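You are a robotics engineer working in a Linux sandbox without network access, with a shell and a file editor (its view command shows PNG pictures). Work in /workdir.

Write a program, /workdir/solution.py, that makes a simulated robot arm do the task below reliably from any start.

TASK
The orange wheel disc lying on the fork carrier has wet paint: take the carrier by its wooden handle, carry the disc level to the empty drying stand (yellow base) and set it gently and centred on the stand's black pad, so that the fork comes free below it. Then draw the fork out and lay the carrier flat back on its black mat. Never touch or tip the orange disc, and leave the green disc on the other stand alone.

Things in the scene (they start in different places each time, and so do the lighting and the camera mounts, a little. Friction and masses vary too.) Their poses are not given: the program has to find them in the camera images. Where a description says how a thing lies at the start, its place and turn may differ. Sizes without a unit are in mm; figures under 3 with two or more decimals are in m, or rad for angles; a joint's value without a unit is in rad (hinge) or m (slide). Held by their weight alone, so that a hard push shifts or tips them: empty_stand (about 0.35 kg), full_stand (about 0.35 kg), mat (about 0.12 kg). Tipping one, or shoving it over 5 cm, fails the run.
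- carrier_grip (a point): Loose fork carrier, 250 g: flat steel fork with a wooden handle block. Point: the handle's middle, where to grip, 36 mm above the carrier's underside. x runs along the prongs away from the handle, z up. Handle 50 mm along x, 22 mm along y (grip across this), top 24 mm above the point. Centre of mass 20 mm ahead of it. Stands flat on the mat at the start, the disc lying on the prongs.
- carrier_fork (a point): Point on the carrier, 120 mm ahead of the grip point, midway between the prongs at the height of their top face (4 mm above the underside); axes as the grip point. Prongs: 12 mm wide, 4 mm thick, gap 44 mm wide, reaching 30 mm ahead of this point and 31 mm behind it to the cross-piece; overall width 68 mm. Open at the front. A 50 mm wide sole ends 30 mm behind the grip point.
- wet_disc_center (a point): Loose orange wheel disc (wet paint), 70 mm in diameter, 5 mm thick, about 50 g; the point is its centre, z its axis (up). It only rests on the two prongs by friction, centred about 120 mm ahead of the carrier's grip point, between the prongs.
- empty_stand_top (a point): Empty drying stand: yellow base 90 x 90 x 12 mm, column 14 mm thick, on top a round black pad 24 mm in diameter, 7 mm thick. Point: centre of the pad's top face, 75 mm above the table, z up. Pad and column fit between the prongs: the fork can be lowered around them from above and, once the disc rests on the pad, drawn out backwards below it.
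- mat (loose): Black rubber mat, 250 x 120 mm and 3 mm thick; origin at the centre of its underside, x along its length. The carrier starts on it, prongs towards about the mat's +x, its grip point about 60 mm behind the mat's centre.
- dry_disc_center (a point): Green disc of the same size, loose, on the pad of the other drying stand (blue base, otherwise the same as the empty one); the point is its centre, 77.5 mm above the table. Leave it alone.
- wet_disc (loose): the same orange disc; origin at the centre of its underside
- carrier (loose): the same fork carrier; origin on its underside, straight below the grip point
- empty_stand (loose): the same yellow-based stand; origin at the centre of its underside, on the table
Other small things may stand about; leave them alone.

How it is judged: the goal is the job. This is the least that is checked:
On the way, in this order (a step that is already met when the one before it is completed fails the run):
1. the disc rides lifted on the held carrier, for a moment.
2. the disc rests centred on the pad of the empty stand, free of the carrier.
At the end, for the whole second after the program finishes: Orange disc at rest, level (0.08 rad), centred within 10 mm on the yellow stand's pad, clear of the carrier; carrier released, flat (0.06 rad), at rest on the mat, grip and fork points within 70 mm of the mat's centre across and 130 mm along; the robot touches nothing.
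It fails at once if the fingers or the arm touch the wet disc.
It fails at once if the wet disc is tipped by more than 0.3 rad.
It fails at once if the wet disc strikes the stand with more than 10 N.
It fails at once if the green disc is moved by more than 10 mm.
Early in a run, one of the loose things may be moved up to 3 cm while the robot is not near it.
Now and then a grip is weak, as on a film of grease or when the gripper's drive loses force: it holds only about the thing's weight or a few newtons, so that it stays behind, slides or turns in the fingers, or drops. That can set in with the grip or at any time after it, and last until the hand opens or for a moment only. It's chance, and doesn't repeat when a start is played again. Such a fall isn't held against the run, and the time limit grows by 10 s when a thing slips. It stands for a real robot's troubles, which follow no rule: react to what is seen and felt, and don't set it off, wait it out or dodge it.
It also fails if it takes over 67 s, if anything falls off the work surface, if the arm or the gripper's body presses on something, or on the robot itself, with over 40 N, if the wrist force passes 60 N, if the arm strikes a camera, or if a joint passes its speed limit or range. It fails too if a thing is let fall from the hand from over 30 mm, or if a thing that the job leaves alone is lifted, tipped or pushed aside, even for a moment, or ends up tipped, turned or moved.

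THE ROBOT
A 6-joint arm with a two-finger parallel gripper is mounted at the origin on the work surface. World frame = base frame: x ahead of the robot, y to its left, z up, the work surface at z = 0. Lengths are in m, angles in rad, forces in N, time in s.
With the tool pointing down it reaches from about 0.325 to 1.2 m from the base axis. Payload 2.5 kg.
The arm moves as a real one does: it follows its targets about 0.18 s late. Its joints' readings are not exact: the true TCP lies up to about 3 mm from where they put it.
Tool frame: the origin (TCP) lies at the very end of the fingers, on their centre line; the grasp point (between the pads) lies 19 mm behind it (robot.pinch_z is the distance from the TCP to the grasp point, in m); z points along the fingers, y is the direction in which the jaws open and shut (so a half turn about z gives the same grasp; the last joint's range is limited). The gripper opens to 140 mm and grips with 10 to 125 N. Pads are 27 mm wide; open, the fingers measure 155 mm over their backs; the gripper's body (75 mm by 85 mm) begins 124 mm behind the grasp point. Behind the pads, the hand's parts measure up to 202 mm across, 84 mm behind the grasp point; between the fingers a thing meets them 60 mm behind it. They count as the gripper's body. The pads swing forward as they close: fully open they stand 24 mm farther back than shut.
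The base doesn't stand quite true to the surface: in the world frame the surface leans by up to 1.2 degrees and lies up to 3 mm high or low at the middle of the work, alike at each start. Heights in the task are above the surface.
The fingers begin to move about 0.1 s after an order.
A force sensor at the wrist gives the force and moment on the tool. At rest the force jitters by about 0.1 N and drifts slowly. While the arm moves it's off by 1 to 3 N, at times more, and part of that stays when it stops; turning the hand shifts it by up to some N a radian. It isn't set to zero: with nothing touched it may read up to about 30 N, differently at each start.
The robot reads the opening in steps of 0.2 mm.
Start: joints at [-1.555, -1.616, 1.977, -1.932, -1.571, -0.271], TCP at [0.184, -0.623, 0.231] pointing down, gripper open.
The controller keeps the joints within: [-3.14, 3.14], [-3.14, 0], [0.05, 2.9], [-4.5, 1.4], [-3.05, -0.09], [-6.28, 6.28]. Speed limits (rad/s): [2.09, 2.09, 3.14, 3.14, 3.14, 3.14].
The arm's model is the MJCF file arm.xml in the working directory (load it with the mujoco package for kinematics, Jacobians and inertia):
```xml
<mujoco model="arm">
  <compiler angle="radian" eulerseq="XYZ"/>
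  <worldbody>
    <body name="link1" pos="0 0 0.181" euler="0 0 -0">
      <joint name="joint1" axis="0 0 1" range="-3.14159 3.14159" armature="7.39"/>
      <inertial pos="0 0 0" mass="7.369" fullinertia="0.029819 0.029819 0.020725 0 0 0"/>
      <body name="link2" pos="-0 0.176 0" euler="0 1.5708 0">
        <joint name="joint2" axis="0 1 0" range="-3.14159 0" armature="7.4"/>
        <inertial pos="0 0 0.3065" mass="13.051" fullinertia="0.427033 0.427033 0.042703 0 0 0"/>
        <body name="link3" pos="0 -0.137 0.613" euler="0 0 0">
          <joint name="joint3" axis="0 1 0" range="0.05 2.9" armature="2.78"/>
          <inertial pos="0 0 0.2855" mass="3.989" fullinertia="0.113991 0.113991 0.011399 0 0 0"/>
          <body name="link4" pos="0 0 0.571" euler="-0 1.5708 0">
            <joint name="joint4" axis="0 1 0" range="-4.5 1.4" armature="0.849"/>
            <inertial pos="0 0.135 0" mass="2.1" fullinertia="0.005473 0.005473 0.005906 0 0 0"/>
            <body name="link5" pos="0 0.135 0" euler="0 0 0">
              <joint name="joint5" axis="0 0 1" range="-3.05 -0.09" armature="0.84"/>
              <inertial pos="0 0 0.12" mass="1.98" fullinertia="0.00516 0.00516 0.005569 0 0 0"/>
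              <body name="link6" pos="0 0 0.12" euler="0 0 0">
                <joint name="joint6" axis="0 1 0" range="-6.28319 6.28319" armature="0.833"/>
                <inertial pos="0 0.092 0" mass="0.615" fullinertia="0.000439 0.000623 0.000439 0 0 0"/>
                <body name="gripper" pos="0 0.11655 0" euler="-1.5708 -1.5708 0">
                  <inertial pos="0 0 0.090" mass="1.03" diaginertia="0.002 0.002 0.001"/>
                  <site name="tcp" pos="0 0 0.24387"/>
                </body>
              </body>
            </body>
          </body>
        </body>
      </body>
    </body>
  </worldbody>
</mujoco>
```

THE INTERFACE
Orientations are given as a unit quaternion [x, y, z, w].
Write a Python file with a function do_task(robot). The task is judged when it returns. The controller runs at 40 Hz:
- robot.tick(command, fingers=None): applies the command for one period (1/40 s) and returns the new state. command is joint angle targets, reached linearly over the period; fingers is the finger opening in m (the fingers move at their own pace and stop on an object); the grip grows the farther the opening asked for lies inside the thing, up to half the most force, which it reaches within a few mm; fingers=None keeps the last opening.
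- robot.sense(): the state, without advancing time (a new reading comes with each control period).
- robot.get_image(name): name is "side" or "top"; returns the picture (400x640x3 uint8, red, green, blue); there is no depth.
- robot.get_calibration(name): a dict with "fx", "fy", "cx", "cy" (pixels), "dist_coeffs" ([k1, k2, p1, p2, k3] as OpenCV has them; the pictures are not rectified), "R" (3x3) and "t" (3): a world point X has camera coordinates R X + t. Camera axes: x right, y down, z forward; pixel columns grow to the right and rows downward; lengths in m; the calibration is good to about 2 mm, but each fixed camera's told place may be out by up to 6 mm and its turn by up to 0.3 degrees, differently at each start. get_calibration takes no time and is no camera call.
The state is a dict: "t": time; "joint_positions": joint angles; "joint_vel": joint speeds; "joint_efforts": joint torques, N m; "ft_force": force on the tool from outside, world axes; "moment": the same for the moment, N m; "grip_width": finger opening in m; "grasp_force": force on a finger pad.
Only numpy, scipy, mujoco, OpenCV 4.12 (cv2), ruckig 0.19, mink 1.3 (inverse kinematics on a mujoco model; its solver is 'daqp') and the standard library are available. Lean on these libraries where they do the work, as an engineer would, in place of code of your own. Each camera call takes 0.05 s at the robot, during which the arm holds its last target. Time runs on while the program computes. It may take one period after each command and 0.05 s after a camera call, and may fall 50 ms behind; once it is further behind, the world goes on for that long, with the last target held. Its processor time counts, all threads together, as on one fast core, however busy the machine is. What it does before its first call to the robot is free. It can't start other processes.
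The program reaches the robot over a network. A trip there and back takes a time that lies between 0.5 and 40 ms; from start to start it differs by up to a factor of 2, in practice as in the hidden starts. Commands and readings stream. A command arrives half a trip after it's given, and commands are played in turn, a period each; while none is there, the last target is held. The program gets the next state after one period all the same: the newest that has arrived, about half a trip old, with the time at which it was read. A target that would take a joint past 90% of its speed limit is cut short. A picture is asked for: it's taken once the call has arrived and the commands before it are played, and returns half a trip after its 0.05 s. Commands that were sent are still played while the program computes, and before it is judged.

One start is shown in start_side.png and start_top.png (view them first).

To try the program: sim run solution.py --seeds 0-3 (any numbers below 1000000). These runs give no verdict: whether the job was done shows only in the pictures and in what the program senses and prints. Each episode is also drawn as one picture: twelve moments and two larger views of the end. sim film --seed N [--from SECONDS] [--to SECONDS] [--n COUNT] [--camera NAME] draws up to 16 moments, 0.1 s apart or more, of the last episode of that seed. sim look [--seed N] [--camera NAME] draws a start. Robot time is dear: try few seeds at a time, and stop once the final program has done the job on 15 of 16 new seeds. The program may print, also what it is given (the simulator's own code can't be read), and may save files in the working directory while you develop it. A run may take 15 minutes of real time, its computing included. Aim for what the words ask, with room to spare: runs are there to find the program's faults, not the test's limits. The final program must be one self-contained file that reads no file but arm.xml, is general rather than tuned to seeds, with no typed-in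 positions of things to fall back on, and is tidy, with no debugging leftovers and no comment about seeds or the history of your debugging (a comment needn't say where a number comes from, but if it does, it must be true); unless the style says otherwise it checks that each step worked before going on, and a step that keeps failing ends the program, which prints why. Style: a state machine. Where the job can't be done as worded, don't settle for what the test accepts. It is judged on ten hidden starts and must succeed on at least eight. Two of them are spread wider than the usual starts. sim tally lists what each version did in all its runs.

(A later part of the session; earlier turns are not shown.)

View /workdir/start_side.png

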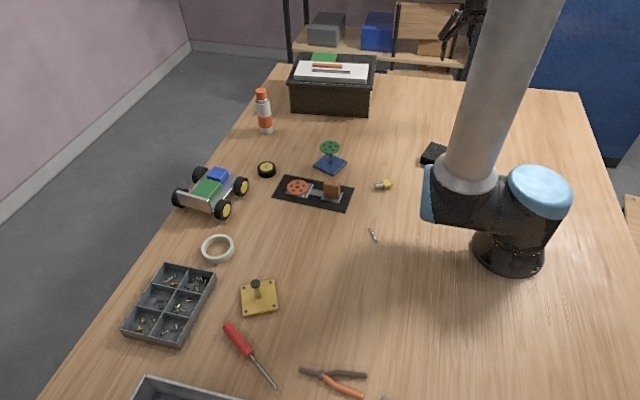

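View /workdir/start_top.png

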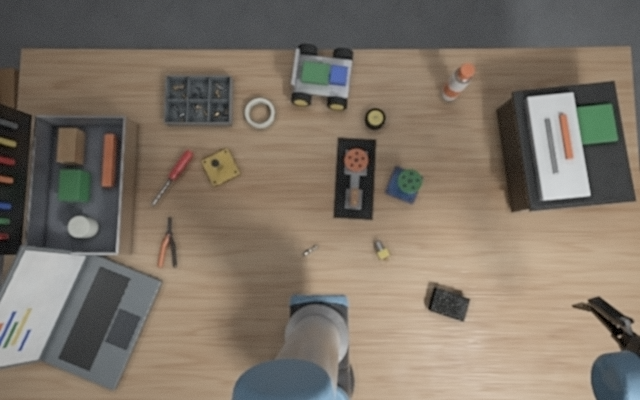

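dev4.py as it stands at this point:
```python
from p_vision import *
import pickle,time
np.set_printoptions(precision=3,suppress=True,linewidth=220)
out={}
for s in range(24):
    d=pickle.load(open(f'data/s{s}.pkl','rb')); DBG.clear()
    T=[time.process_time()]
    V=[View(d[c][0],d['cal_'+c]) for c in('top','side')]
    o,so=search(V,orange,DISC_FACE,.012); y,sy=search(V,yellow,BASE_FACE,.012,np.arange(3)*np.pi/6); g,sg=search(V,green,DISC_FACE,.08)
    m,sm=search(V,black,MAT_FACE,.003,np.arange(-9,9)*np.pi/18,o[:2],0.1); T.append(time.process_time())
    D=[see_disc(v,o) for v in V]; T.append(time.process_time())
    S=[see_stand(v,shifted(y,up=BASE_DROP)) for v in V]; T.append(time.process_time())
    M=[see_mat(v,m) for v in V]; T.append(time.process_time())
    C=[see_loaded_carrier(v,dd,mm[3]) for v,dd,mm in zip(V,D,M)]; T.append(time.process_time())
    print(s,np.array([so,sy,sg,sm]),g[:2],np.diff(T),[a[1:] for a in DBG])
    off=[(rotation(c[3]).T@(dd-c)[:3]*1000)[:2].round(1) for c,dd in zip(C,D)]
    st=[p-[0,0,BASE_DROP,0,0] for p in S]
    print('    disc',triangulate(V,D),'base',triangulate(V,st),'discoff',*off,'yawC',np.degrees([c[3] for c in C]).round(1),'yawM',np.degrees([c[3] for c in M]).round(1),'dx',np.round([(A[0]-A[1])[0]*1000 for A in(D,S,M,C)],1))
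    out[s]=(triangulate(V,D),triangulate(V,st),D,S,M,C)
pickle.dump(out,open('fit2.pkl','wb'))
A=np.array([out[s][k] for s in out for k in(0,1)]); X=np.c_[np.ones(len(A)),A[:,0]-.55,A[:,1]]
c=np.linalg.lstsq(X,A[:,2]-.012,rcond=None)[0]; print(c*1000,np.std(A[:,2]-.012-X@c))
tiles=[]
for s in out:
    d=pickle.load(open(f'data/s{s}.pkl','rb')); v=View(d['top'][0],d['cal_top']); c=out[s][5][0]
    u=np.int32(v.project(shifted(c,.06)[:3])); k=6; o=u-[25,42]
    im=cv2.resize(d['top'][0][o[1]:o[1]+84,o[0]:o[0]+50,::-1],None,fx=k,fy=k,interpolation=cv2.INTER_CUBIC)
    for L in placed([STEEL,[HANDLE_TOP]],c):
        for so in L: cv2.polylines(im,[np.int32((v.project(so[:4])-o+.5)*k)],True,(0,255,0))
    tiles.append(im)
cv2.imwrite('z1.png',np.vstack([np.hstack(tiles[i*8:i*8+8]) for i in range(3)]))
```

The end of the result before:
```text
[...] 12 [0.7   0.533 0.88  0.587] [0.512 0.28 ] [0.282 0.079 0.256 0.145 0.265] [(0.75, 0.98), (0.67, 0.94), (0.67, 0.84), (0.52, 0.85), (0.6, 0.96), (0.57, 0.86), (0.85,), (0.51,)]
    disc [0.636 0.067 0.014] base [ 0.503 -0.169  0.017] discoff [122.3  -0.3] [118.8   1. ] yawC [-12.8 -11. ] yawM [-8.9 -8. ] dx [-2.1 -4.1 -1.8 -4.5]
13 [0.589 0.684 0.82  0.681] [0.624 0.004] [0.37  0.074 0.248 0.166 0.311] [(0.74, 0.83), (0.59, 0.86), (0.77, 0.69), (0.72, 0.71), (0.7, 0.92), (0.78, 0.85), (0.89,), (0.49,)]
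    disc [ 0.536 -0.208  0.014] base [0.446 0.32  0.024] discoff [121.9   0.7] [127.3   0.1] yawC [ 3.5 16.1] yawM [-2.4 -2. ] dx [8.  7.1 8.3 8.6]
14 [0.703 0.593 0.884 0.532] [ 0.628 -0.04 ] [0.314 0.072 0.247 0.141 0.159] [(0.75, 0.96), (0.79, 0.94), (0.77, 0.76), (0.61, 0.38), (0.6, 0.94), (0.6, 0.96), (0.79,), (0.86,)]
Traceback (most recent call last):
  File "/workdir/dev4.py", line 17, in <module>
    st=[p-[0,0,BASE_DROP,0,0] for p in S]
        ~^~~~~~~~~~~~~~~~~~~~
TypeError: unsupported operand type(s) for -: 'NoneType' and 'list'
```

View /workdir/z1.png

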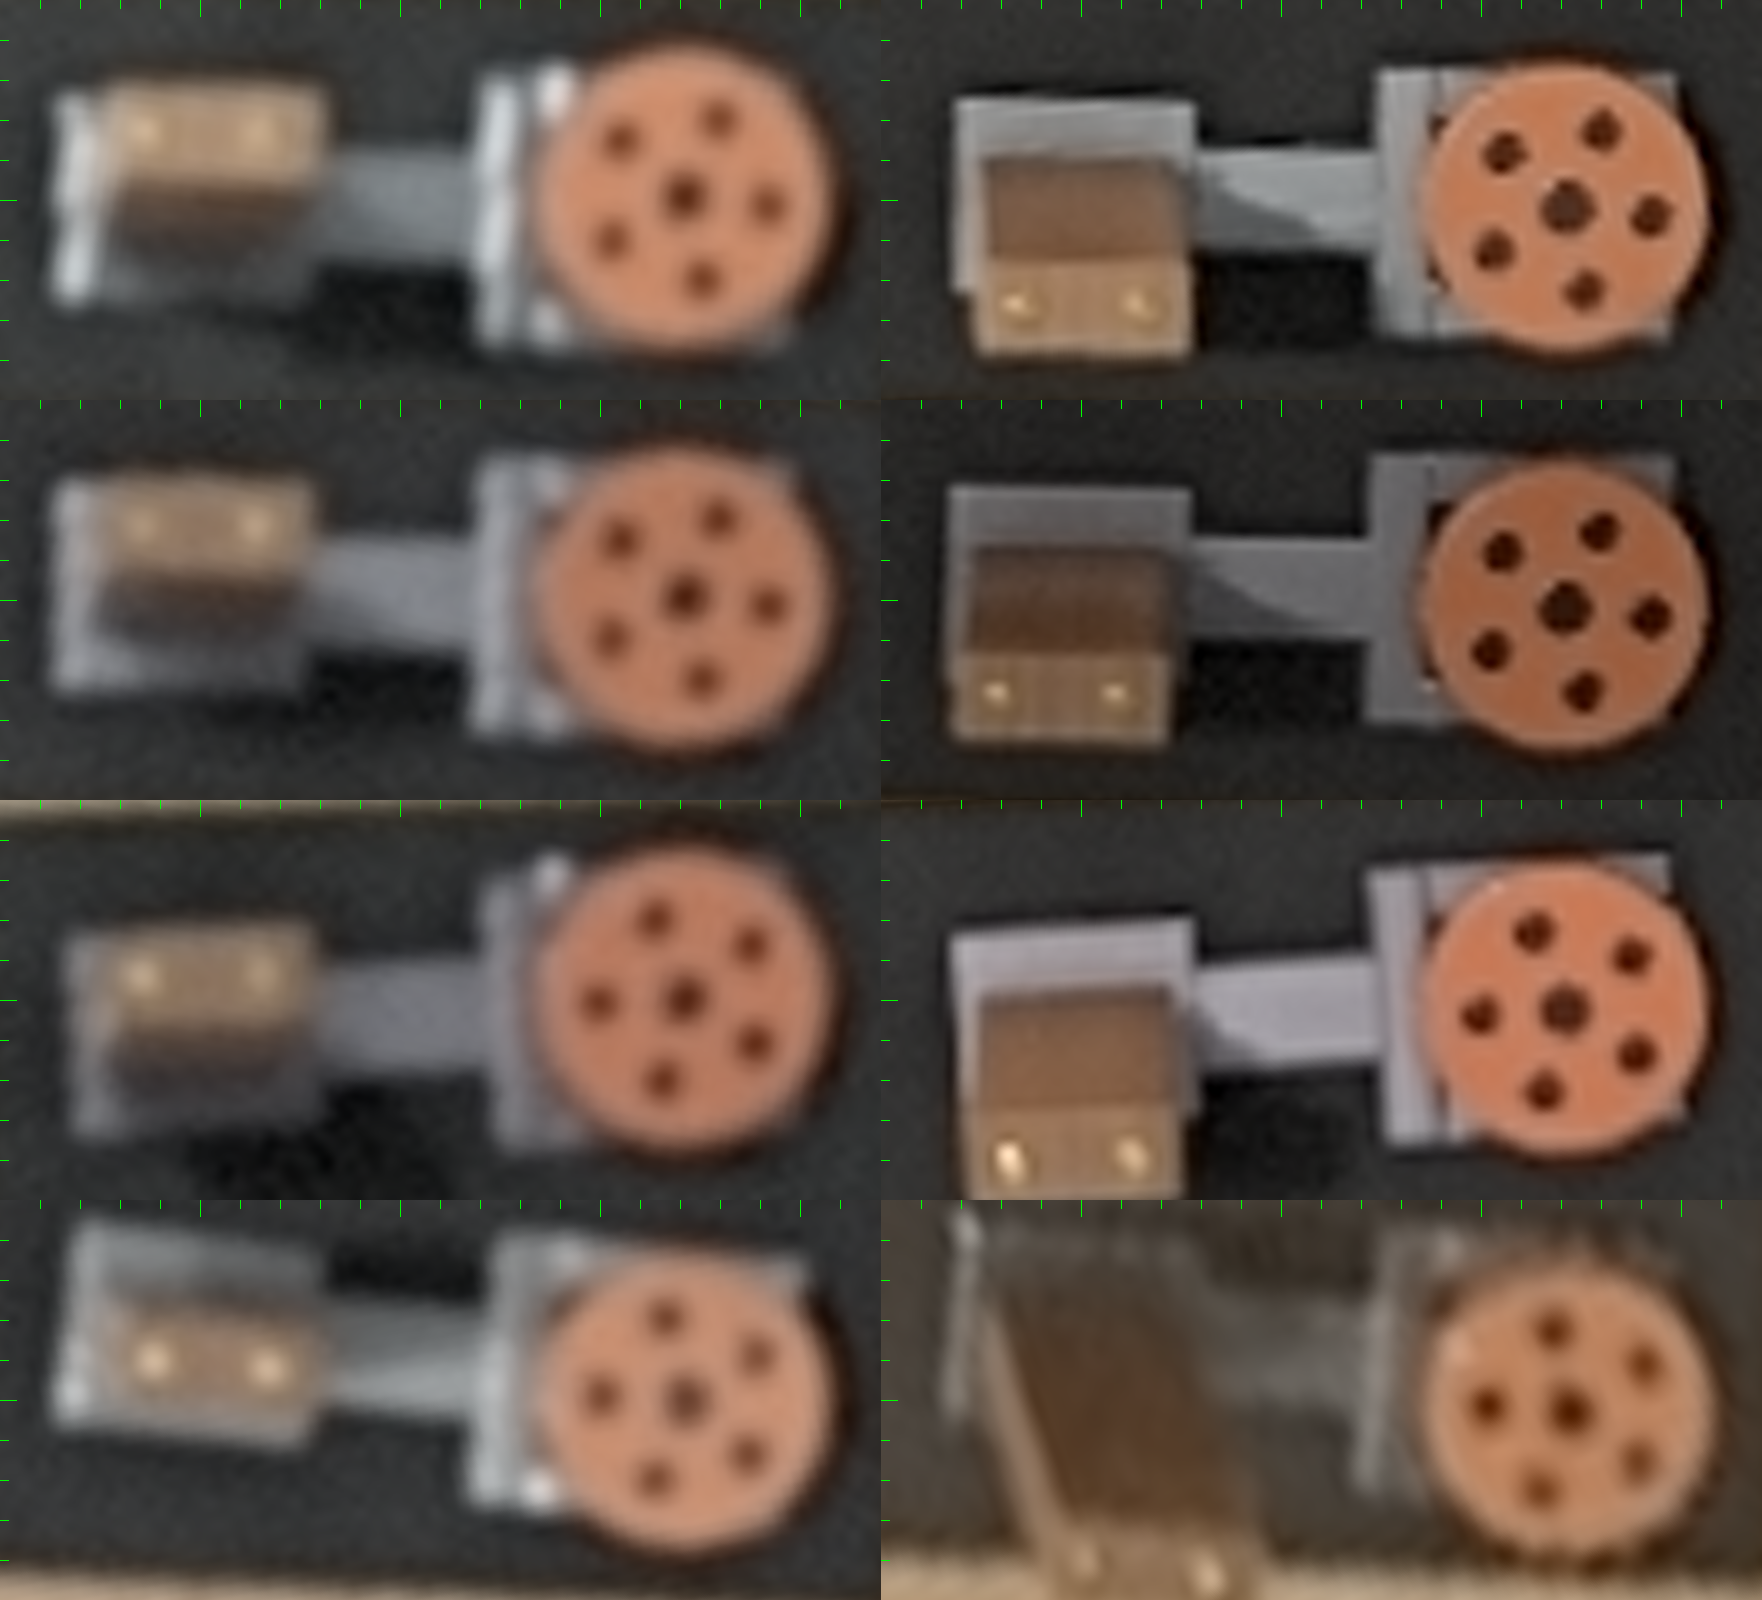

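```bash
cd /workdir; python - <<'E'
s=open('dev4.py').read()
s=s.replace("see_stand(v,shifted(y,up=BASE_DROP))","see_stand(v,shifted(y,up=BASE_DROP),hidden=placed(DISC+STAND,g))")
s+='''
tiles=[]
for s in out:
  d=pickle.load(open(f'data/s{s}.pkl','rb'))
  for i,cam in enumerate(('top','side')):
    v=View(d[cam][0],d['cal_'+cam]); c=out[s][3][i]
    u=np.int32(v.project(shifted(c,0,-.045)[:3])); k=4; o=u-[30,30]
    im=cv2.resize(np.pad(d[cam][0],((0,50),(0,0),(0,0)))[o[1]:o[1]+60,o[0]:o[0]+60,::-1],None,fx=k,fy=k,interpolation=cv2.INTER_CUBIC)
    for L in placed([STAND[0],STAND[1],STAND[3]],c):
        for so in L: cv2.polylines(im,[cv2.convexHull(np.int32((v.project(so)-o+.5)*k))],True,(0,0,255))
    tiles.append(im)
cv2.imwrite('z2.png',np.vstack([np.hstack(tiles[i*8:i*8+8]) for i in range(6)]))
'''
open('dev4.py','w').write(s)
E
OMP_NUM_THREADS=1 python dev4.py | tail -21
```

View /workdir/z1.png

View /workdir/z2.png

```text
14 [0.703 0.593 0.884 0.532] [ 0.628 -0.04 ] [0.389 0.114 0.319 0.177 0.216] [(0.75, 0.96), (0.79, 0.94), (0.77, 0.76), (0.61, 0.81), (0.6, 0.94), (0.6, 0.96), (0.79,), (0.86,)]
    disc [0.531 0.386 0.027] base [ 0.621 -0.217  0.016] discoff [126.1  -2.3] [124.   -0.7] yawC [14.4 13.7] yawM [12.6 12.9] dx [-5.7 -5.2 -5.5 -7.8]
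15 [0.76  0.58  0.856 0.512] [0.6   0.064] [0.322 0.081 0.257 0.139 0.135] [(0.82, 0.97), (0.78, 0.96), (0.73, 0.81), (0.51, 0.84), (0.52, 0.97), (0.59, 0.87), (0.84,), (0.65,)]
    disc [0.604 0.252 0.015] base [ 0.53  -0.282  0.01 ] discoff [122.8   1.4] [120.4   0.9] yawC [7.  8.9] yawM [5.9 6.1] dx [3.3 3.8 3.6 0.3]
16 [0.566 0.695 0.804 0.509] [ 0.612 -0.04 ] [0.281 0.076 0.259 0.158 0.203] [(0.72, 0.97), (0.59, 0.92), (0.73, 0.74), (0.71, 0.81), (0.63, 0.96), (0.63, 0.59), (0.93,), (0.58,)]
    disc [ 0.658 -0.213  0.013] base [0.515 0.277 0.02 ] discoff [119.1  -1.2] [115.9  -3.7] yawC [-4.1  6.3] yawM [-5.1 -4.5] dx [-10.3  -8.4 -10.  -13.5]
17 [0.626 0.701 0.716 0.558] [ 0.512 -0.284] [0.322 0.087 0.237 0.143 0.279] [(0.74, 0.96), (0.7, 0.95), (0.73, 0.76), (0.66, 0.73), (0.65, 0.93), (0.71, 0.85), (0.79,), (0.51,)]
    disc [0.589 0.077 0.027] base [0.577 0.365 0.032] discoff [121.2   2.4] [120.   -5.1] yawC [-1.3 14.9] yawM [-0.9 -0.7] dx [ -8.   -8.2  -7.5 -11.9]
18 [0.764 0.523 0.765 0.596] [ 0.572 -0.032] [0.284 0.083 0.248 0.144 0.135] [(0.72, 0.97), (0.81, 0.94), (0.64, 0.85), (0.52, 0.73), (0.6, 0.93), (0.61, 0.94), (0.7,), (0.85,)]
    disc [0.561 0.392 0.011] base [ 0.483 -0.179  0.006] discoff [124.6  -0.3] [122.4   1.1] yawC [9.7 9.4] yawM [8.6 9. ] dx [ 1.1  0.6  1.7 -1.3]
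19 [0.704 0.712 0.851 0.506] [0.588 0.02 ] [0.284 0.072 0.257 0.141 0.156] [(0.8, 0.95), (0.68, 0.97), (0.77, 0.81), (0.65, 0.78), (0.6, 0.97), (0.64, 0.97), (0.93,), (0.81,)]
    disc [0.637 0.18  0.023] base [ 0.436 -0.212  0.022] discoff [122.7   4. ] [122.    4.4] yawC [-15.5 -15.6] yawM [-15.2 -14.8] dx [-4.4 -2.5 -3.7 -5. ]
20 [0.584 0.71  0.854 0.477] [ 0.616 -0.008] [0.287 0.073 0.246 0.137 0.211] [(0.7, 0.96), (0.59, 0.81), (0.76, 0.79), (0.74, 0.79), (0.41, 0.96), (0.61, 0.89), (0.89,), (0.51,)]
    disc [ 0.513 -0.381  0.009] base [0.481 0.173 0.017] discoff [122.5   0. ] [123.   23.3] yawC [3.6 5.5] yawM [3.2 3.7] dx [-6.3 -6.5 -6.5 -8.3]
21 [0.572 0.706 0.753 0.545] [0.568 0.32 ] [0.339 0.123 0.351 0.169 0.16 ] [(0.74, 0.97), (0.62, 0.89), (0.81, 0.76), (0.74, 0.65), (0.57, 0.97), (0.65, 0.85), (0.87,), (0.41,)]
    disc [ 0.588 -0.164  0.012] base [0.718 0.026 0.014] discoff [121.3   4.7] [113.9  18.5] yawC [-17.4 -15.8] yawM [-14.4 -13.9] dx [12.6 13.4 11.6 10. ]
22 [0.711 0.73  0.864 0.526] [0.52 0.28] [0.276 0.098 0.217 0.138 0.146] [(0.77, 0.95), (0.66, 0.87), (0.78, 0.84), (0.74, 0.75), (0.58, 0.94), (0.56, 0.84), (0.84,), (0.36,)]
    disc [ 0.576 -0.187  0.008] base [0.58  0.005 0.012] discoff [120.5   0.9] [121.1   6.4] yawC [ 4.  11.3] yawM [5.  6.7] dx [ 1.1  1.1  0.3 -1.5]
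23 [0.686 0.544 0.766 0.565] [ 0.56  -0.256] [0.275 0.069 0.293 0.131 0.187] [(0.78, 0.96), (0.62, 0.92), (0.64, 0.79), (0.59, 0.73), (0.58, 0.95), (0.62, 0.87), (0.88,), (0.44,)]
    disc [ 0.645 -0.075  0.005] base [0.632 0.288 0.012] discoff [123.7   2.7] [117.2  -2. ] yawC [-13.6   0.2] yawM [-14.  -12.9] dx [ 2.   3.7  1.8 -1.7]
[  1.983 -18.37   14.07 ] 0.006563304681458389
```

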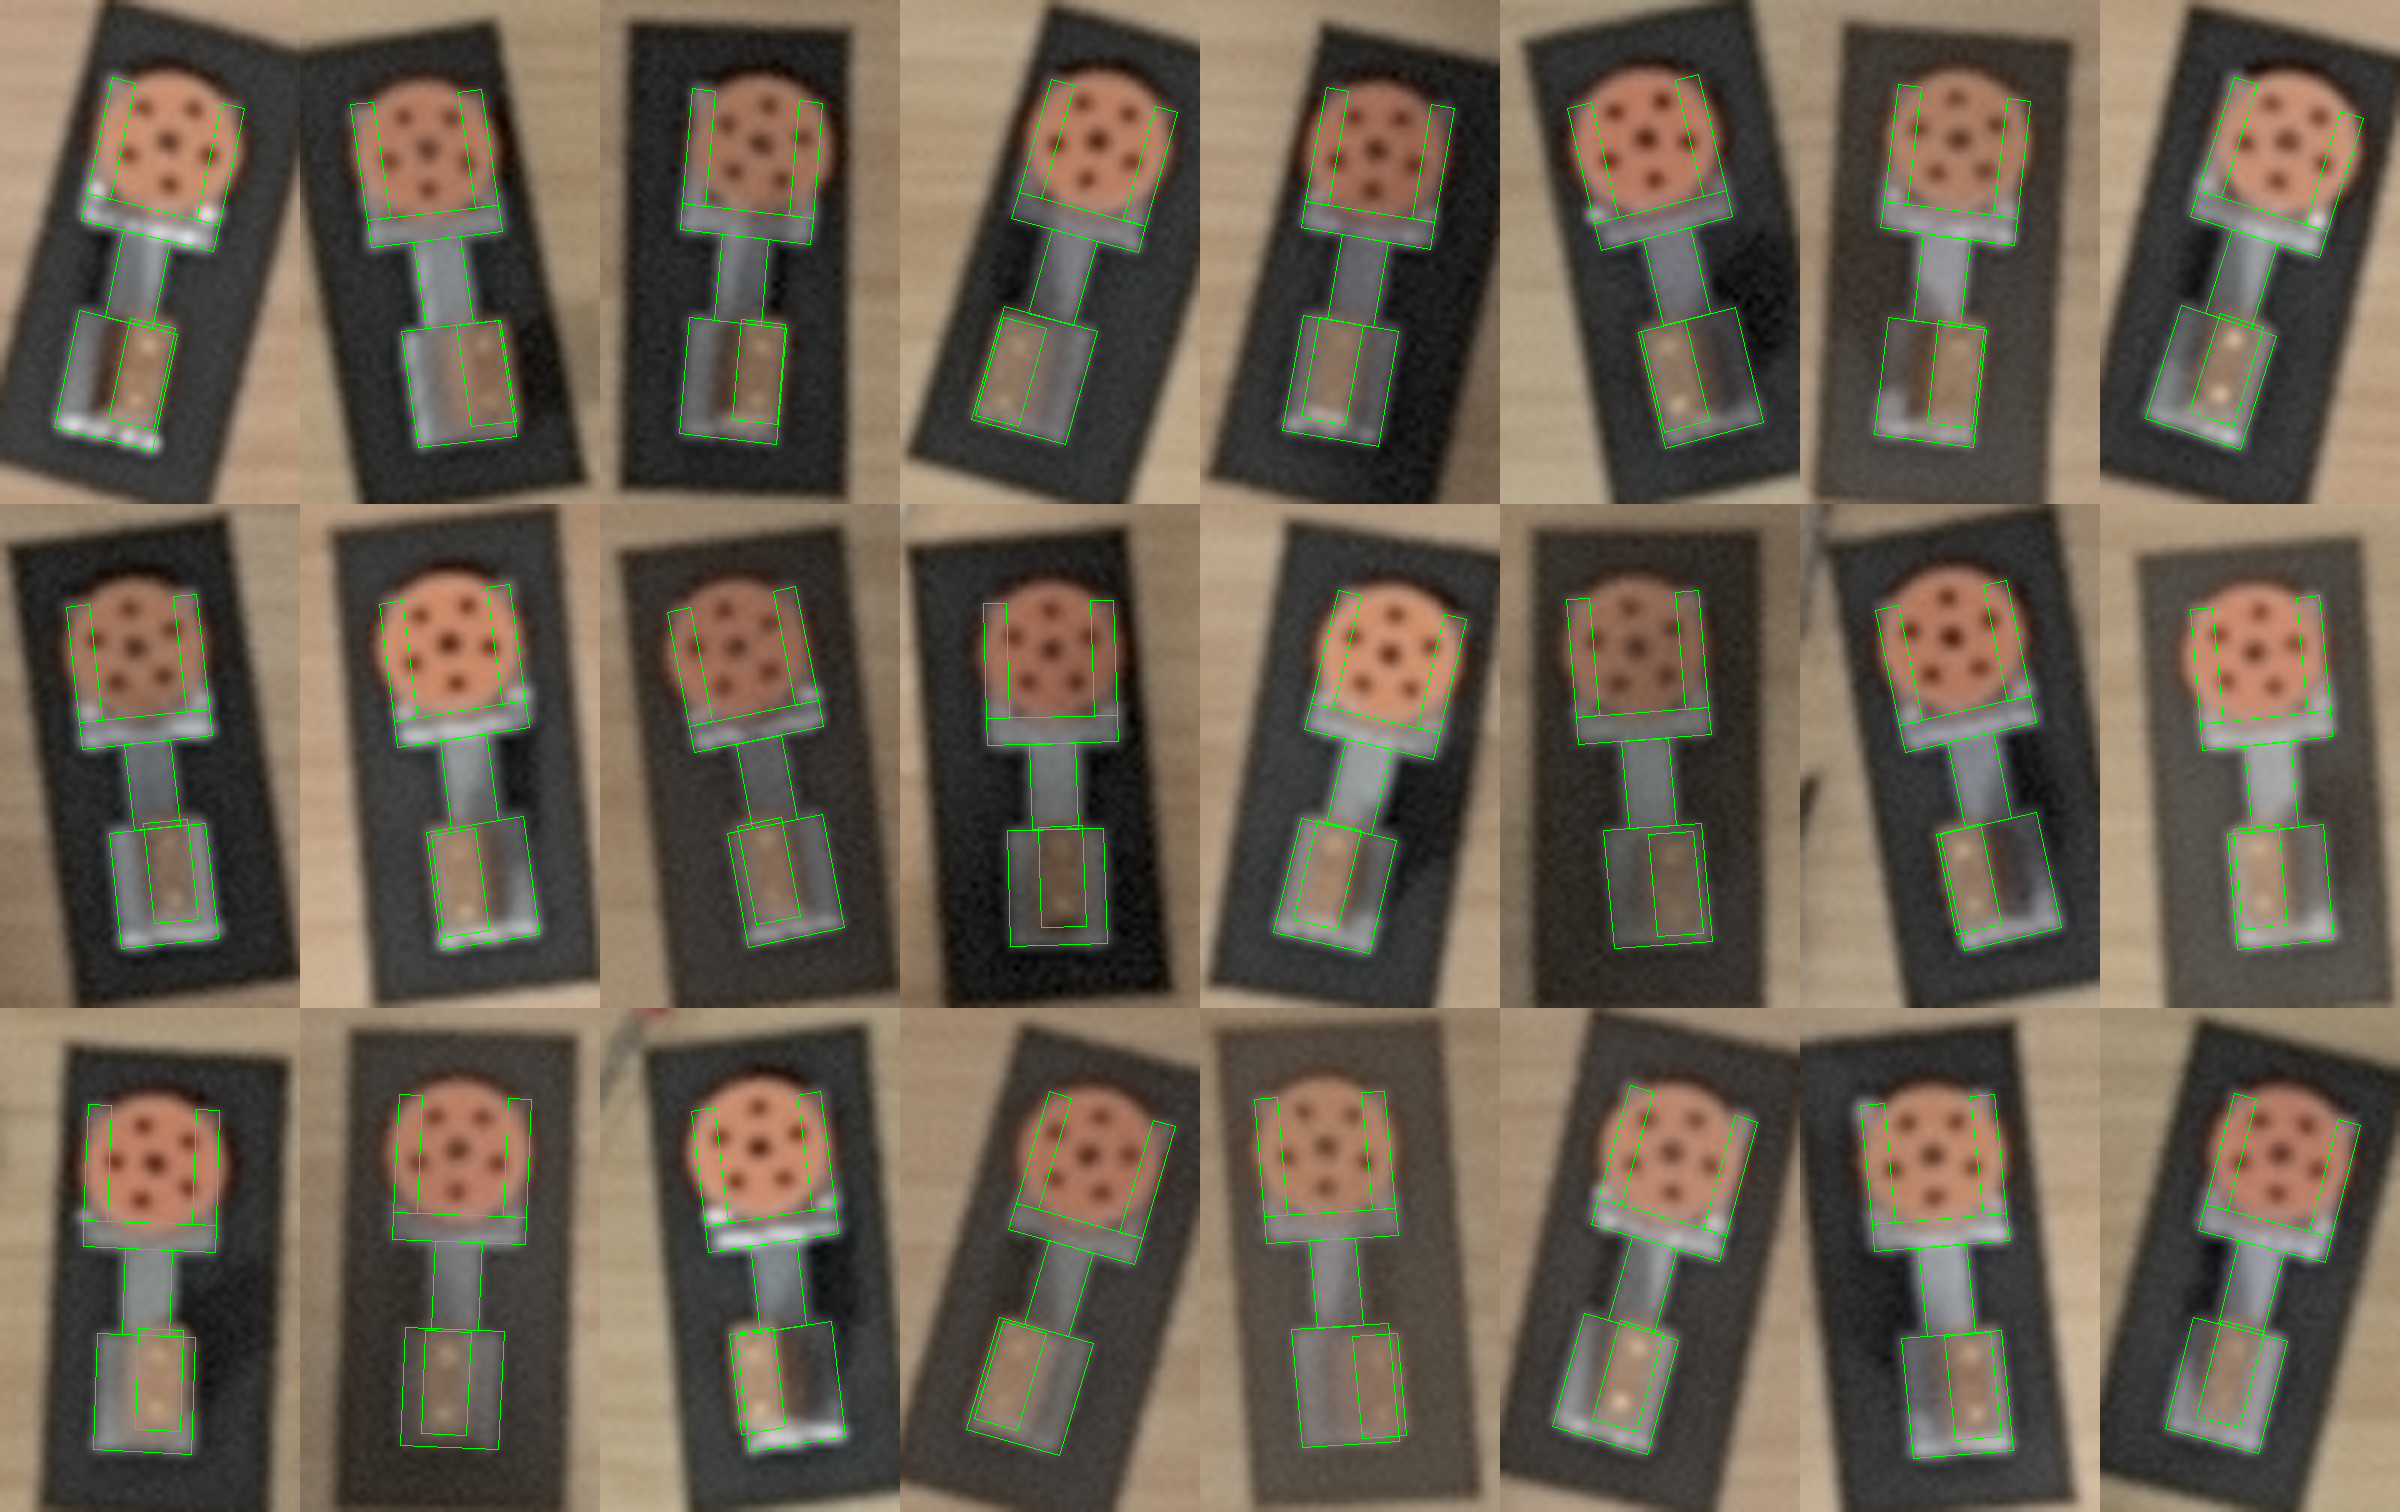

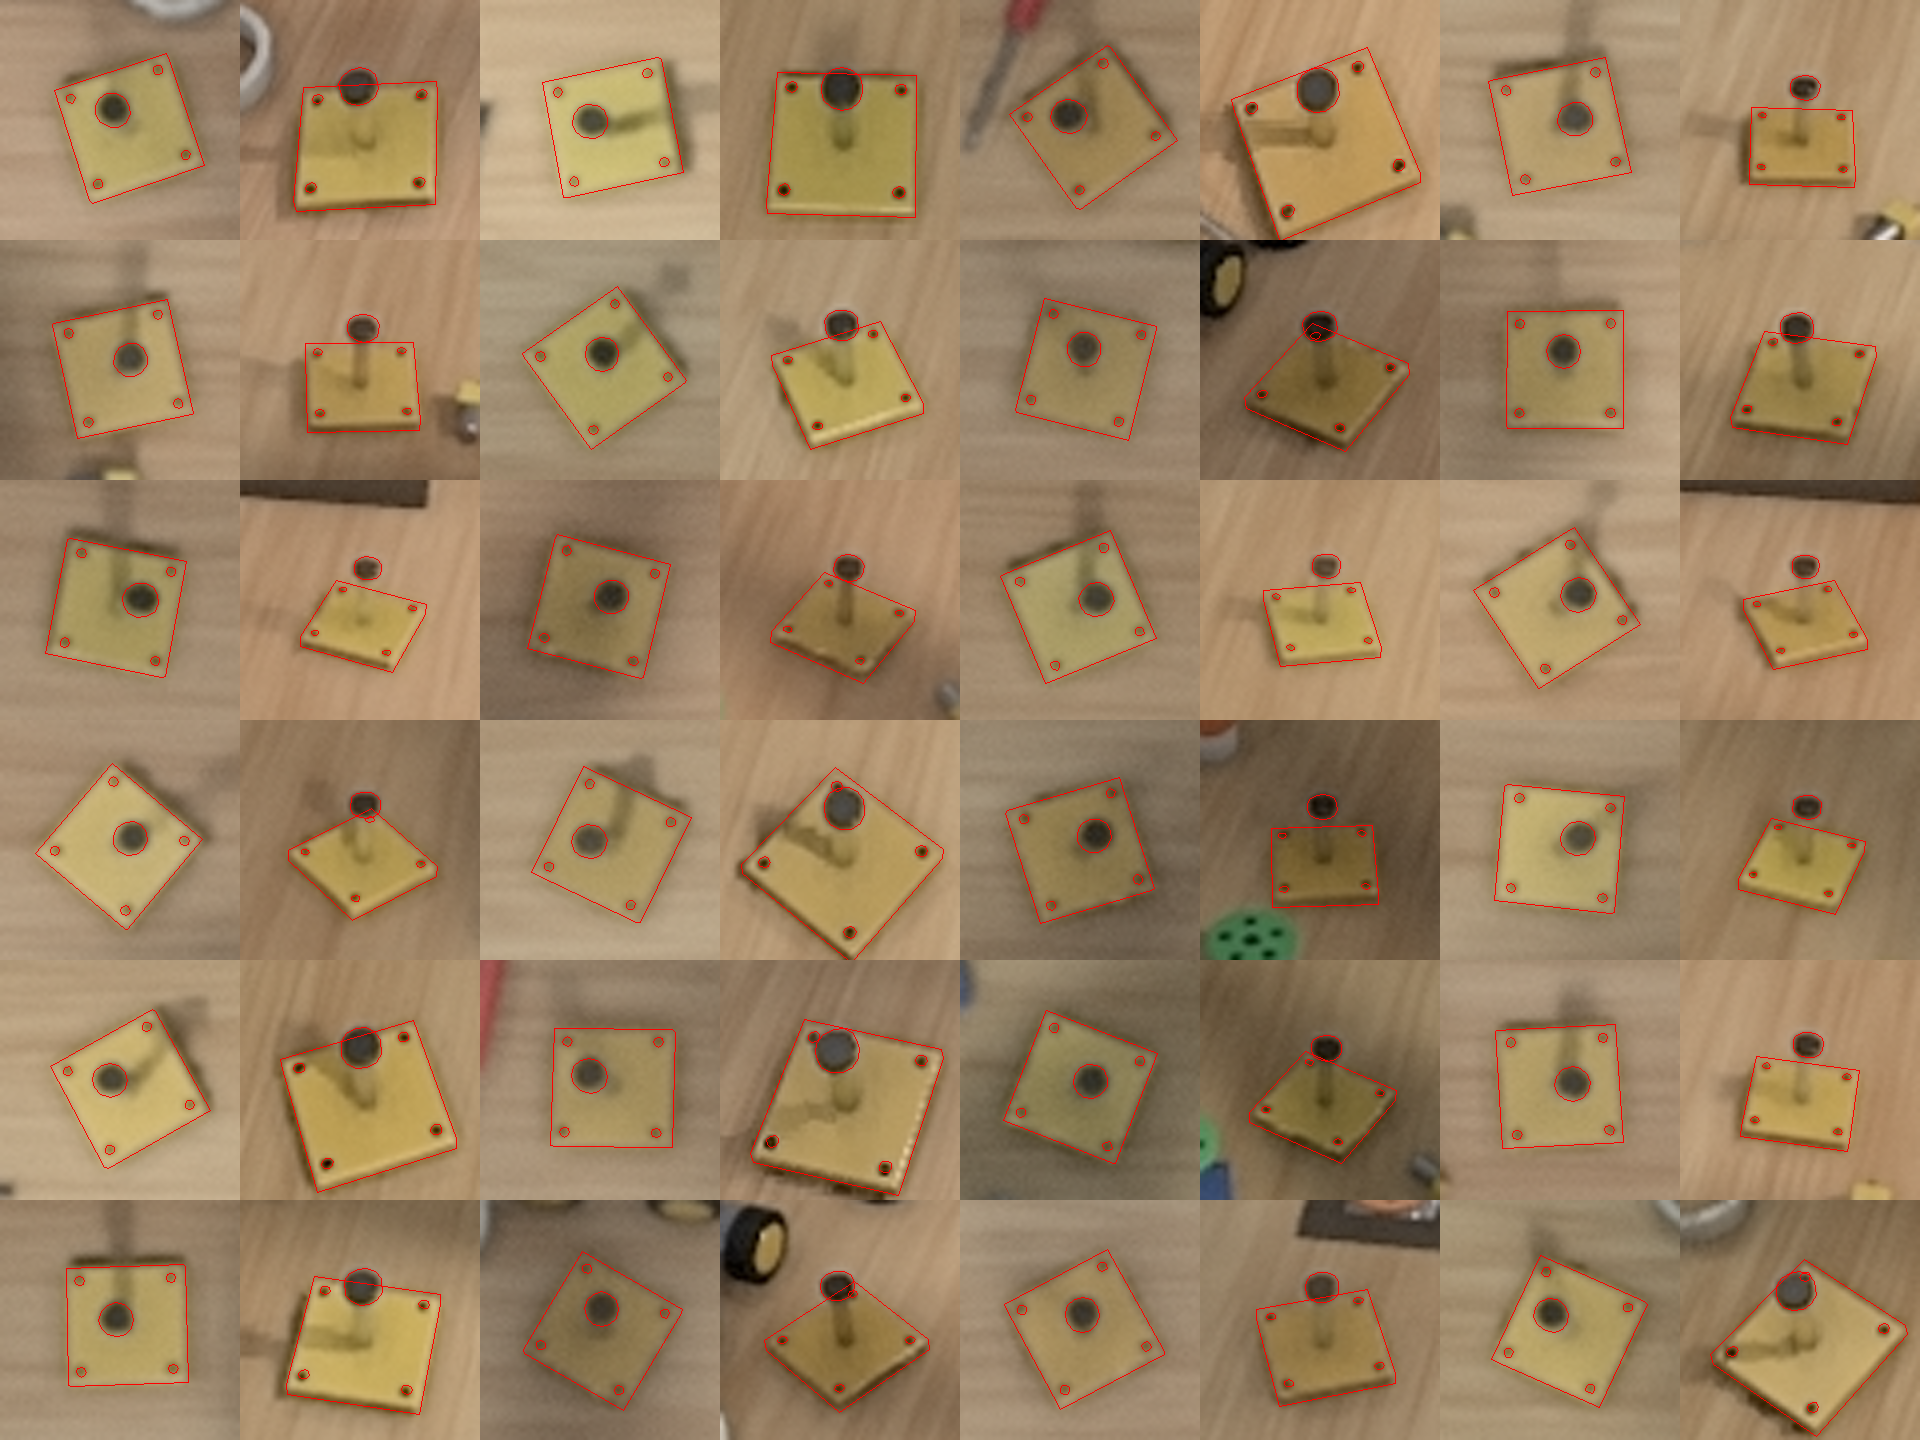

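```bash
cd /workdir; cat > p_arm.py <<'E'


class Surface:
    """The table's plane, from triangulated points of known height above it."""

    def __init__(self, points, heights):
        # Unknowns, with their usual sizes: height, two slopes, the cameras' common height error.
        spread, noise = np.array([0.002, 0.012, 0.012, 0.006]), 0.0015
        ones = np.ones(len(points))
        design = np.c_[ones, points[:, :2] - WORK_CENTRE, ones] / noise
        self.plane = np.linalg.solve(design.T @ design + np.diag(spread ** -2),
                                     design.T @ (points[:, 2] - heights) / noise)[:3]

    def z(self, point):
        return self.plane[0] + self.plane[1:] @ (point[:2] - WORK_CENTRE)

    def locate(self, views, points, height):
        """Where a point of known height lies, given its place in each view."""
        places = []
        for view, point in zip(views, points):
            sight = point[:3] - view.eye
            places.append(view.eye + sight * (self.z(point) + height - view.eye[2]) / sight[2])
        weights = [(view.eye[2] / np.linalg.norm(p - view.eye)) ** 4 for view, p in zip(views, places)]
        return np.average(places, axis=0, weights=np.sqrt(weights))


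# --------------------------------------------------------------------- arm

PERIOD = 1 / 40
TOOL_DOWN = np.diag([1.0, -1.0, -1.0])
# Speed, acceleration and jerk along a path.
FREE = (0.6, 1.5, 8.0)
LOADED = (0.5, 0.9, 4.0)
CAREFUL = (0.12, 0.6, 4.0)
GENTLE = (0.025, 0.3, 4.0)
CREEP = (0.008, 0.3, 4.0)


class Kinematics:
    """Converts between joint angles and hand poses. A hand pose is that of the grasp point;
    its x axis lies across the jaws, and with zero pitch the fingers point straight down."""

    def __init__(self, pinch_z):
        self.pinch_z = pinch_z
        self.arm = mink.Configuration(mujoco.MjModel.from_xml_path("arm.xml"))
        self.task = mink.FrameTask("tcp", "site", position_cost=1.0, orientation_cost=0.3)
        self.limits = [mink.ConfigurationLimit(self.arm.model)]

    def pose(self, joints):
        self.arm.update(joints)
        tcp = self.arm.data.site("tcp")
        axes = tcp.xmat.reshape(3, 3) @ TOOL_DOWN
        return make_pose(tcp.xpos + self.pinch_z * axes[:, 2], np.arctan2(-axes[0, 1], axes[1, 1]),
                         np.arctan2(-axes[2, 0], axes[2, 2]))

    def joints(self, pose, near, steps=2):
        axes = rotation(*pose[3:]) @ TOOL_DOWN
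        self.task.set_target(mink.SE3.from_rotation_and_translation(
            mink.SO3.from_matrix(axes), pose[:3] + self.pinch_z * axes[:, 2]))
        self.arm.update(near)
        for _ in range(steps):
            step = mink.solve_ik(self.arm, [self.task], 1.0, "daqp", 1e-8, limits=self.limits)
            self.arm.integrate_inplace(step / max(1.0, 2 * np.abs(step).max()), 1.0)
        return self.arm.q.copy()

    def skeleton(self, joints):
        """Points along the upper arm, along the forearm and wrist, and along the hand."""
        self.arm.update(joints)
        data = self.arm.data
        shoulder, elbow, *wrist = (data.body(f"link{i}").xpos for i in range(2, 7))
        upper_end = shoulder + 0.613 * data.body("link2").xmat.reshape(3, 3)[:, 2]
        chain = [elbow, *wrist]
        return (np.linspace(shoulder, upper_end, 25),
                np.vstack([np.linspace(a, b, 12) for a, b in zip(chain, chain[1:])]),
                np.linspace(data.site("tcp").xpos * -0.15 + wrist[-1] * 1.15, data.site("tcp").xpos, 20))


def path(start, goal, pace, around_base=False):
    """The poses of a rest-to-rest move, one per period, straight or curving around the base."""
    fractions = np.linspace(0.0, 1.0, 200)
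    poses = start + fractions[:, None] * (goal - start)
    if around_base:
        a, b = complex(*start[:2]), complex(*goal[:2])
        curve = a * (b / a) ** fractions
        poses[:, 0], poses[:, 1] = curve.real, curve.imag
    length = np.linalg.norm(np.diff(poses, axis=0) * [1, 1, 1, 0.25, 0.4], axis=1).sum() + 1e-6
    request, profile = ruckig.InputParameter(1), ruckig.Trajectory(1)
    request.target_position = [length]
    request.max_velocity, request.max_acceleration, request.max_jerk = ([v] for v in pace)
    ruckig.Ruckig(1).calculate(request, profile)
    times = np.arange(PERIOD, profile.duration + PERIOD, PERIOD)
    done = [profile.at_time(t)[0][0] / length for t in times]
    return np.stack([np.interp(done, fractions, column) for column in poses.T], -1)


def blend(*paths, overlap=0.25):
    """Joins paths so that each begins a little before the last has ended."""
    joined = paths[0]
    for poses in paths[1:]:
        shared = min(int(overlap / PERIOD), len(joined) - 1, len(poses) - 1)
        tail = len(joined) - shared
        joined = np.vstack([joined[:tail], joined[tail:] + poses[:shared] - joined[-1], poses[shared:]])
    return joined


class Arm:
    def __init__(self, robot):
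        self.robot = robot
        self.kinematics = Kinematics(robot.pinch_z)
        self.state = robot.sense()
        self.command = np.array(self.state["joint_positions"])
        self.target = self.kinematics.pose(self.command)

    def tick(self, fingers=None):
        self.state = self.robot.tick(self.command, fingers)

    def pose(self):
        pose = self.kinematics.pose(self.state["joint_positions"])
        pose[3] = self.target[3] + wrap(pose[3] - self.target[3])
        return pose

    def aim(self, pose):
        self.target = pose
        self.command = self.kinematics.joints(pose, self.command)

    def force(self, ticks=4):
        readings = []
        for _ in range(ticks):
            self.tick()
            readings.append(self.state["ft_force"])
        return np.mean(readings, axis=0)

    def move(self, *legs, stop=None):
        """Runs legs of (goal, pace[, around_base]) and waits for the arm to come to rest.
        Halts where the arm is, and returns False, as soon as stop(state) holds."""
        starts = [self.target] + [leg[0] for leg in legs]
        for pose in blend(*(path(start, *leg) for start, leg in zip(starts, legs))):
            self.aim(pose)
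            self.tick()
            if stop and stop(self.state):
                break
        else:
            if self.settle(stop):
                return True
        self.aim(self.pose())
        self.settle()
        return False

    def settle(self, stop=None):
        for _ in range(30):
            self.tick()
            if stop and stop(self.state):
                return False
            if (np.abs(self.state["joint_positions"] - self.command).max() < 5e-4
                    and np.abs(self.state["joint_vel"]).max() < 0.01):
                break
        return True

    def fingers(self, opening, speed):
        """Ramps the fingers to an opening, and waits for them to stop."""
        start = self.state["grip_width"]
        for width in np.linspace(start, opening, int(abs(opening - start) / speed / PERIOD) + 2):
            self.tick(width)
        for _ in range(40):
            before = self.state["grip_width"]
            self.force(3)
            if abs(self.state["grip_width"] - before) < 3e-4:
                break

    def look(self):
        return [View(self.robot.get_image(name), self.robot.get_calibration(name))
                for name in CAMERAS]


# ---------------------------------------------------------------- planning

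STAND_OFF = 0.080           # how far the fork stays back from the pad before and after placing
CARRY_HEIGHT = 0.145        # grip point above the table; the fork then clears a disc on a stand
ARM_RADIUS = 0.06


def distances(points, start, end):
    """From each point to a line segment."""
    line = end - start
    along = np.clip((points - start) @ line / (line @ line), 0.0, 1.0)
    return np.linalg.norm(points - start - along[:, None] * line, axis=1)


def pose_cost(kinematics, joints, hand, eyes=(), sights=()):
    """Penalises a hand pose that folds the arm too far or hides points from the cameras."""
    joints = kinematics.joints(hand, joints, steps=6)
    if np.linalg.norm(kinematics.pose(joints)[:3] - hand[:3]) > 0.001:
        return joints, 1000.0
    upper_arm, forearm, gripper = kinematics.skeleton(joints)
    room = distances(np.vstack([forearm[-12:], gripper]), upper_arm[0], upper_arm[-1]).min()
    cost = 100 * ramp(-room, -0.175, -0.155) + 100 * ramp(joints[2], 2.72, 2.8)
    body = np.vstack([upper_arm, forearm, gripper])
    for eye in eyes:
        gap = min(distances(body, eye, point).min() for point in sights) - ARM_RADIUS
        cost += 10 * ramp(-gap, -0.04, 0.0)
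    return joints, cost


def plan_approach(kinematics, joints, views, carrier, pad, dry_disc, clutter, tilts):
    """Picks the hand's tilt and the heading from which the fork comes to the stand."""
    eyes = [view.eye for view in views]
    options = []
    for tilt in tilts:
        near, at_mat = pose_cost(kinematics, joints, carrier + [0, 0, 0, 0, tilt])
        radial = np.arctan2(pad[1], pad[0])
        near = kinematics.joints(make_pose([*pad[:2], CARRY_HEIGHT], radial), near, steps=8)
        for yaw in radial + np.radians(np.arange(-90, 91, 15)):
            fork = make_pose(pad[:3], yaw, tilt)
            waiting = shifted(fork, -FORK_AHEAD - STAND_OFF, CARRY_HEIGHT - PAD_TOP)
            disc = shifted(waiting, FORK_AHEAD, PRONG_TOP)
            _, cost = pose_cost(kinematics, near, waiting, eyes, [pad[:3], disc[:3]])
            lane = shifted(waiting, -0.03)[:2], pad[:2]
            cost += 100 * ramp(-distances(dry_disc[None, :2], *lane)[0], -0.125, -0.09)
            cost += 0.01 * np.sum(distances(clutter, *lane) < 0.055)
            options.append((cost + at_mat + abs(yaw - carrier[3]) + 2 * abs(tilt), tilt, yaw))
    return min(options)
E
cat > dev5.py <<'E'
exec(open('p_vision.py').read()+open('p_arm.py').read())
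import pickle,time
np.set_printoptions(precision=3,suppress=True,linewidth=220)
K=Kinematics(0.0188); q0=np.array([-1.555, -1.616, 1.977, -1.932, -1.571, -0.271]); print(K.pose(q0))
for r in(.325,.35,.4):
  for z in (.04,.09,.145):
    q=K.joints(make_pose([r,0,z]),q0,30); u,f,g=K.skeleton(q); print(r,z,q,distances(np.vstack([f[-12:],g]),u[0],u[-1]).min())
F=pickle.load(open('fit2.pkl','rb'))
for s in F:
    d=pickle.load(open(f'data/s{s}.pkl','rb')); V=[View(d[c][0],d['cal_'+c]) for c in('top','side')]
    g,_=search(V,green,DISC_FACE,.08); t=time.process_time()
    G=[v.fit(DISC,g,SLIDE,HUE)[0] for v in V]
    S=Surface(np.array([F[s][0],F[s][1],triangulate(V,G)]),np.array([.012,.012,.08]))
    c=F[s][5][0]; pad=F[s][3][0]
    P=grid(WORK_CENTRE,(.4,.65),0.); cl=P[V[0].score(not_table,P)>.5][:,:2]
    m=F[s][4][0]; cl=cl[(np.abs((cl-m[:2])@rotation(m[3])[:2,:2])>[.135,.07]).any(1)&(np.linalg.norm(cl-pad[:2],axis=1)>.075)]
    qn=K.joints(c,q0,12)
    r=plan_approach(K,qn,V,c,pad,g,cl,(0,-.17,-.35))
    print(s,S.plane*1000,'zerr %.1f'%(1000*(S.z(c)-(.002-.014*(c[0]-.55)+.014*c[1]))),c[:2],pad[:2],'cost %.1f tilt %.2f yaw %.0f radial %.0f'%(r[0],r[1],np.degrees(r[2]),np.degrees(np.arctan2(pad[1],pad[0]))),'%.2f'%(time.process_time()-t))
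E
OMP_NUM_THREADS=1 python dev5.py
```

```text
[ 0.184 -0.624  0.25  -1.284 -0.   ]
0.325 0.04 [-0.565 -2.11   2.716 -2.177 -1.571 -0.565] 0.2355824624302818
0.325 0.09 [-0.565 -2.202  2.644 -2.013 -1.571 -0.565] 0.2725888195621061
0.325 0.145 [-0.565 -2.264  2.559 -1.865 -1.571 -0.565] 0.2747111303488449
0.35 0.04 [-0.52  -2.02   2.683 -2.234 -1.571 -0.52 ] 0.25260516137007577
0.35 0.09 [-0.52  -2.115  2.615 -2.071 -1.571 -0.52 ] 0.2869122117690725
0.35 0.145 [-0.52  -2.184  2.534 -1.921 -1.571 -0.52 ] 0.3038769525509994
0.4 0.04 [-0.45  -1.872  2.611 -2.31  -1.571 -0.45 ] 0.2888414853729216
0.4 0.09 [-0.45  -1.966  2.551 -2.155 -1.571 -0.45 ] 0.31815068782066275
0.4 0.145 [-0.45  -2.041  2.476 -2.006 -1.571 -0.45 ] 0.3525069073090193
0 [-0.501  6.972 15.525] zerr -5.2 [ 0.454 -0.304] [0.646 0.232] cost 0.1 tilt 0.00 yaw -10 radial 20 0.24
1 [  1.075 -15.49   16.174] zerr -1.1 [ 0.479 -0.328] [0.466 0.333] cost 0.0 tilt 0.00 yaw 6 radial 36 0.25
2 [-0.757 -5.732 16.911] zerr -4.0 [ 0.484 -0.297] [0.531 0.391] cost 0.4 tilt 0.00 yaw 6 radial 36 0.25
3 [-0.046 -9.802  1.503] zerr -5.7 [0.424 0.27 ] [ 0.506 -0.241] cost 0.2 tilt 0.00 yaw -10 radial -25 0.24
4 [-0.348 -2.167 -0.439] zerr -4.3 [0.476 0.077] [ 0.504 -0.139] cost 0.8 tilt 0.00 yaw -0 radial -15 0.25
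5 [ 0.112  1.002 12.244] zerr -4.8 [0.393 0.294] [0.578 0.039] cost 0.4 tilt -0.17 yaw 19 radial 4 0.24
6 [-0.375 12.589  1.277] zerr -0.4 [ 0.49  -0.307] [0.699 0.02 ] cost 0.4 tilt -0.17 yaw -13 radial 2 0.13
7 [-0.366  2.983  0.739] zerr -1.6 [ 0.453 -0.19 ] [0.634 0.021] cost 0.4 tilt -0.17 yaw -13 radial 2 0.14
8 [ 0.6   -3.474 -2.344] zerr 0.2 [ 0.566 -0.079] [ 0.516 -0.362] cost 0.3 tilt 0.00 yaw 25 radial -35 0.14
9 [-1.233 -9.694 21.28 ] zerr -1.8 [0.387 0.255] [ 0.514 -0.201] cost 0.0 tilt 0.00 yaw 9 radial -21 0.17
10 [ -0.991 -13.112   7.642] zerr -3.8 [0.509 0.187] [ 0.518 -0.289] cost 0.2 tilt 0.00 yaw 1 radial -29 0.13
11 [0.226 2.709 3.449] zerr -2.0 [ 0.496 -0.071] [ 0.559 -0.349] cost 0.1 tilt 0.00 yaw -2 radial -32 0.15
12 [ 0.285 -3.234 -6.197] zerr -3.9 [0.516 0.094] [ 0.502 -0.17 ] cost 0.7 tilt 0.00 yaw 26 radial -19 0.14
13 [  0.258 -23.865  14.524] zerr 0.2 [ 0.419 -0.216] [0.451 0.323] cost 0.0 tilt 0.00 yaw 6 radial 36 0.13
14 [ 0.679 -6.65  16.921] zerr -1.1 [0.408 0.361] [ 0.619 -0.218] cost 0.1 tilt 0.00 yaw 11 radial -19 0.20
15 [-0.116 -3.575  8.155] zerr -4.1 [0.484 0.237] [ 0.531 -0.281] cost 0.1 tilt 0.00 yaw 2 radial -28 0.20
16 [ 0.29  -4.043 13.626] zerr -1.7 [ 0.534 -0.204] [0.512 0.278] cost 0.0 tilt 0.00 yaw -1 radial 29 0.18
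17 [ 1.463 -1.581 11.586] zerr -1.7 [0.467 0.078] [0.577 0.37 ] cost 0.1 tilt 0.00 yaw 3 radial 33 0.15
18 [-0.601 -8.612 10.534] zerr -4.2 [0.439 0.371] [ 0.483 -0.178] cost 0.0 tilt 0.00 yaw 10 radial -20 0.13
19 [ 0.816 -7.294  3.03 ] zerr -3.5 [0.518 0.21 ] [ 0.435 -0.214] cost 0.1 tilt 0.00 yaw -11 radial -26 0.13
20 [ -0.086 -21.502  11.383] zerr 0.8 [ 0.387 -0.388] [0.478 0.173] cost 0.0 tilt 0.00 yaw 5 radial 20 0.13
21 [0.141 1.528 8.302] zerr -2.3 [ 0.477 -0.132] [0.725 0.027] cost 0.4 tilt -0.17 yaw -13 radial 2 0.14
22 [-0.157  2.431  7.093] zerr -2.4 [ 0.456 -0.196] [0.581 0.005] cost 0.4 tilt -0.17 yaw 0 radial 0 0.13
23 [-0.435 -2.394 13.671] zerr -2.7 [ 0.523 -0.048] [0.634 0.288] cost 0.1 tilt 0.00 yaw -6 radial 24 0.13
```

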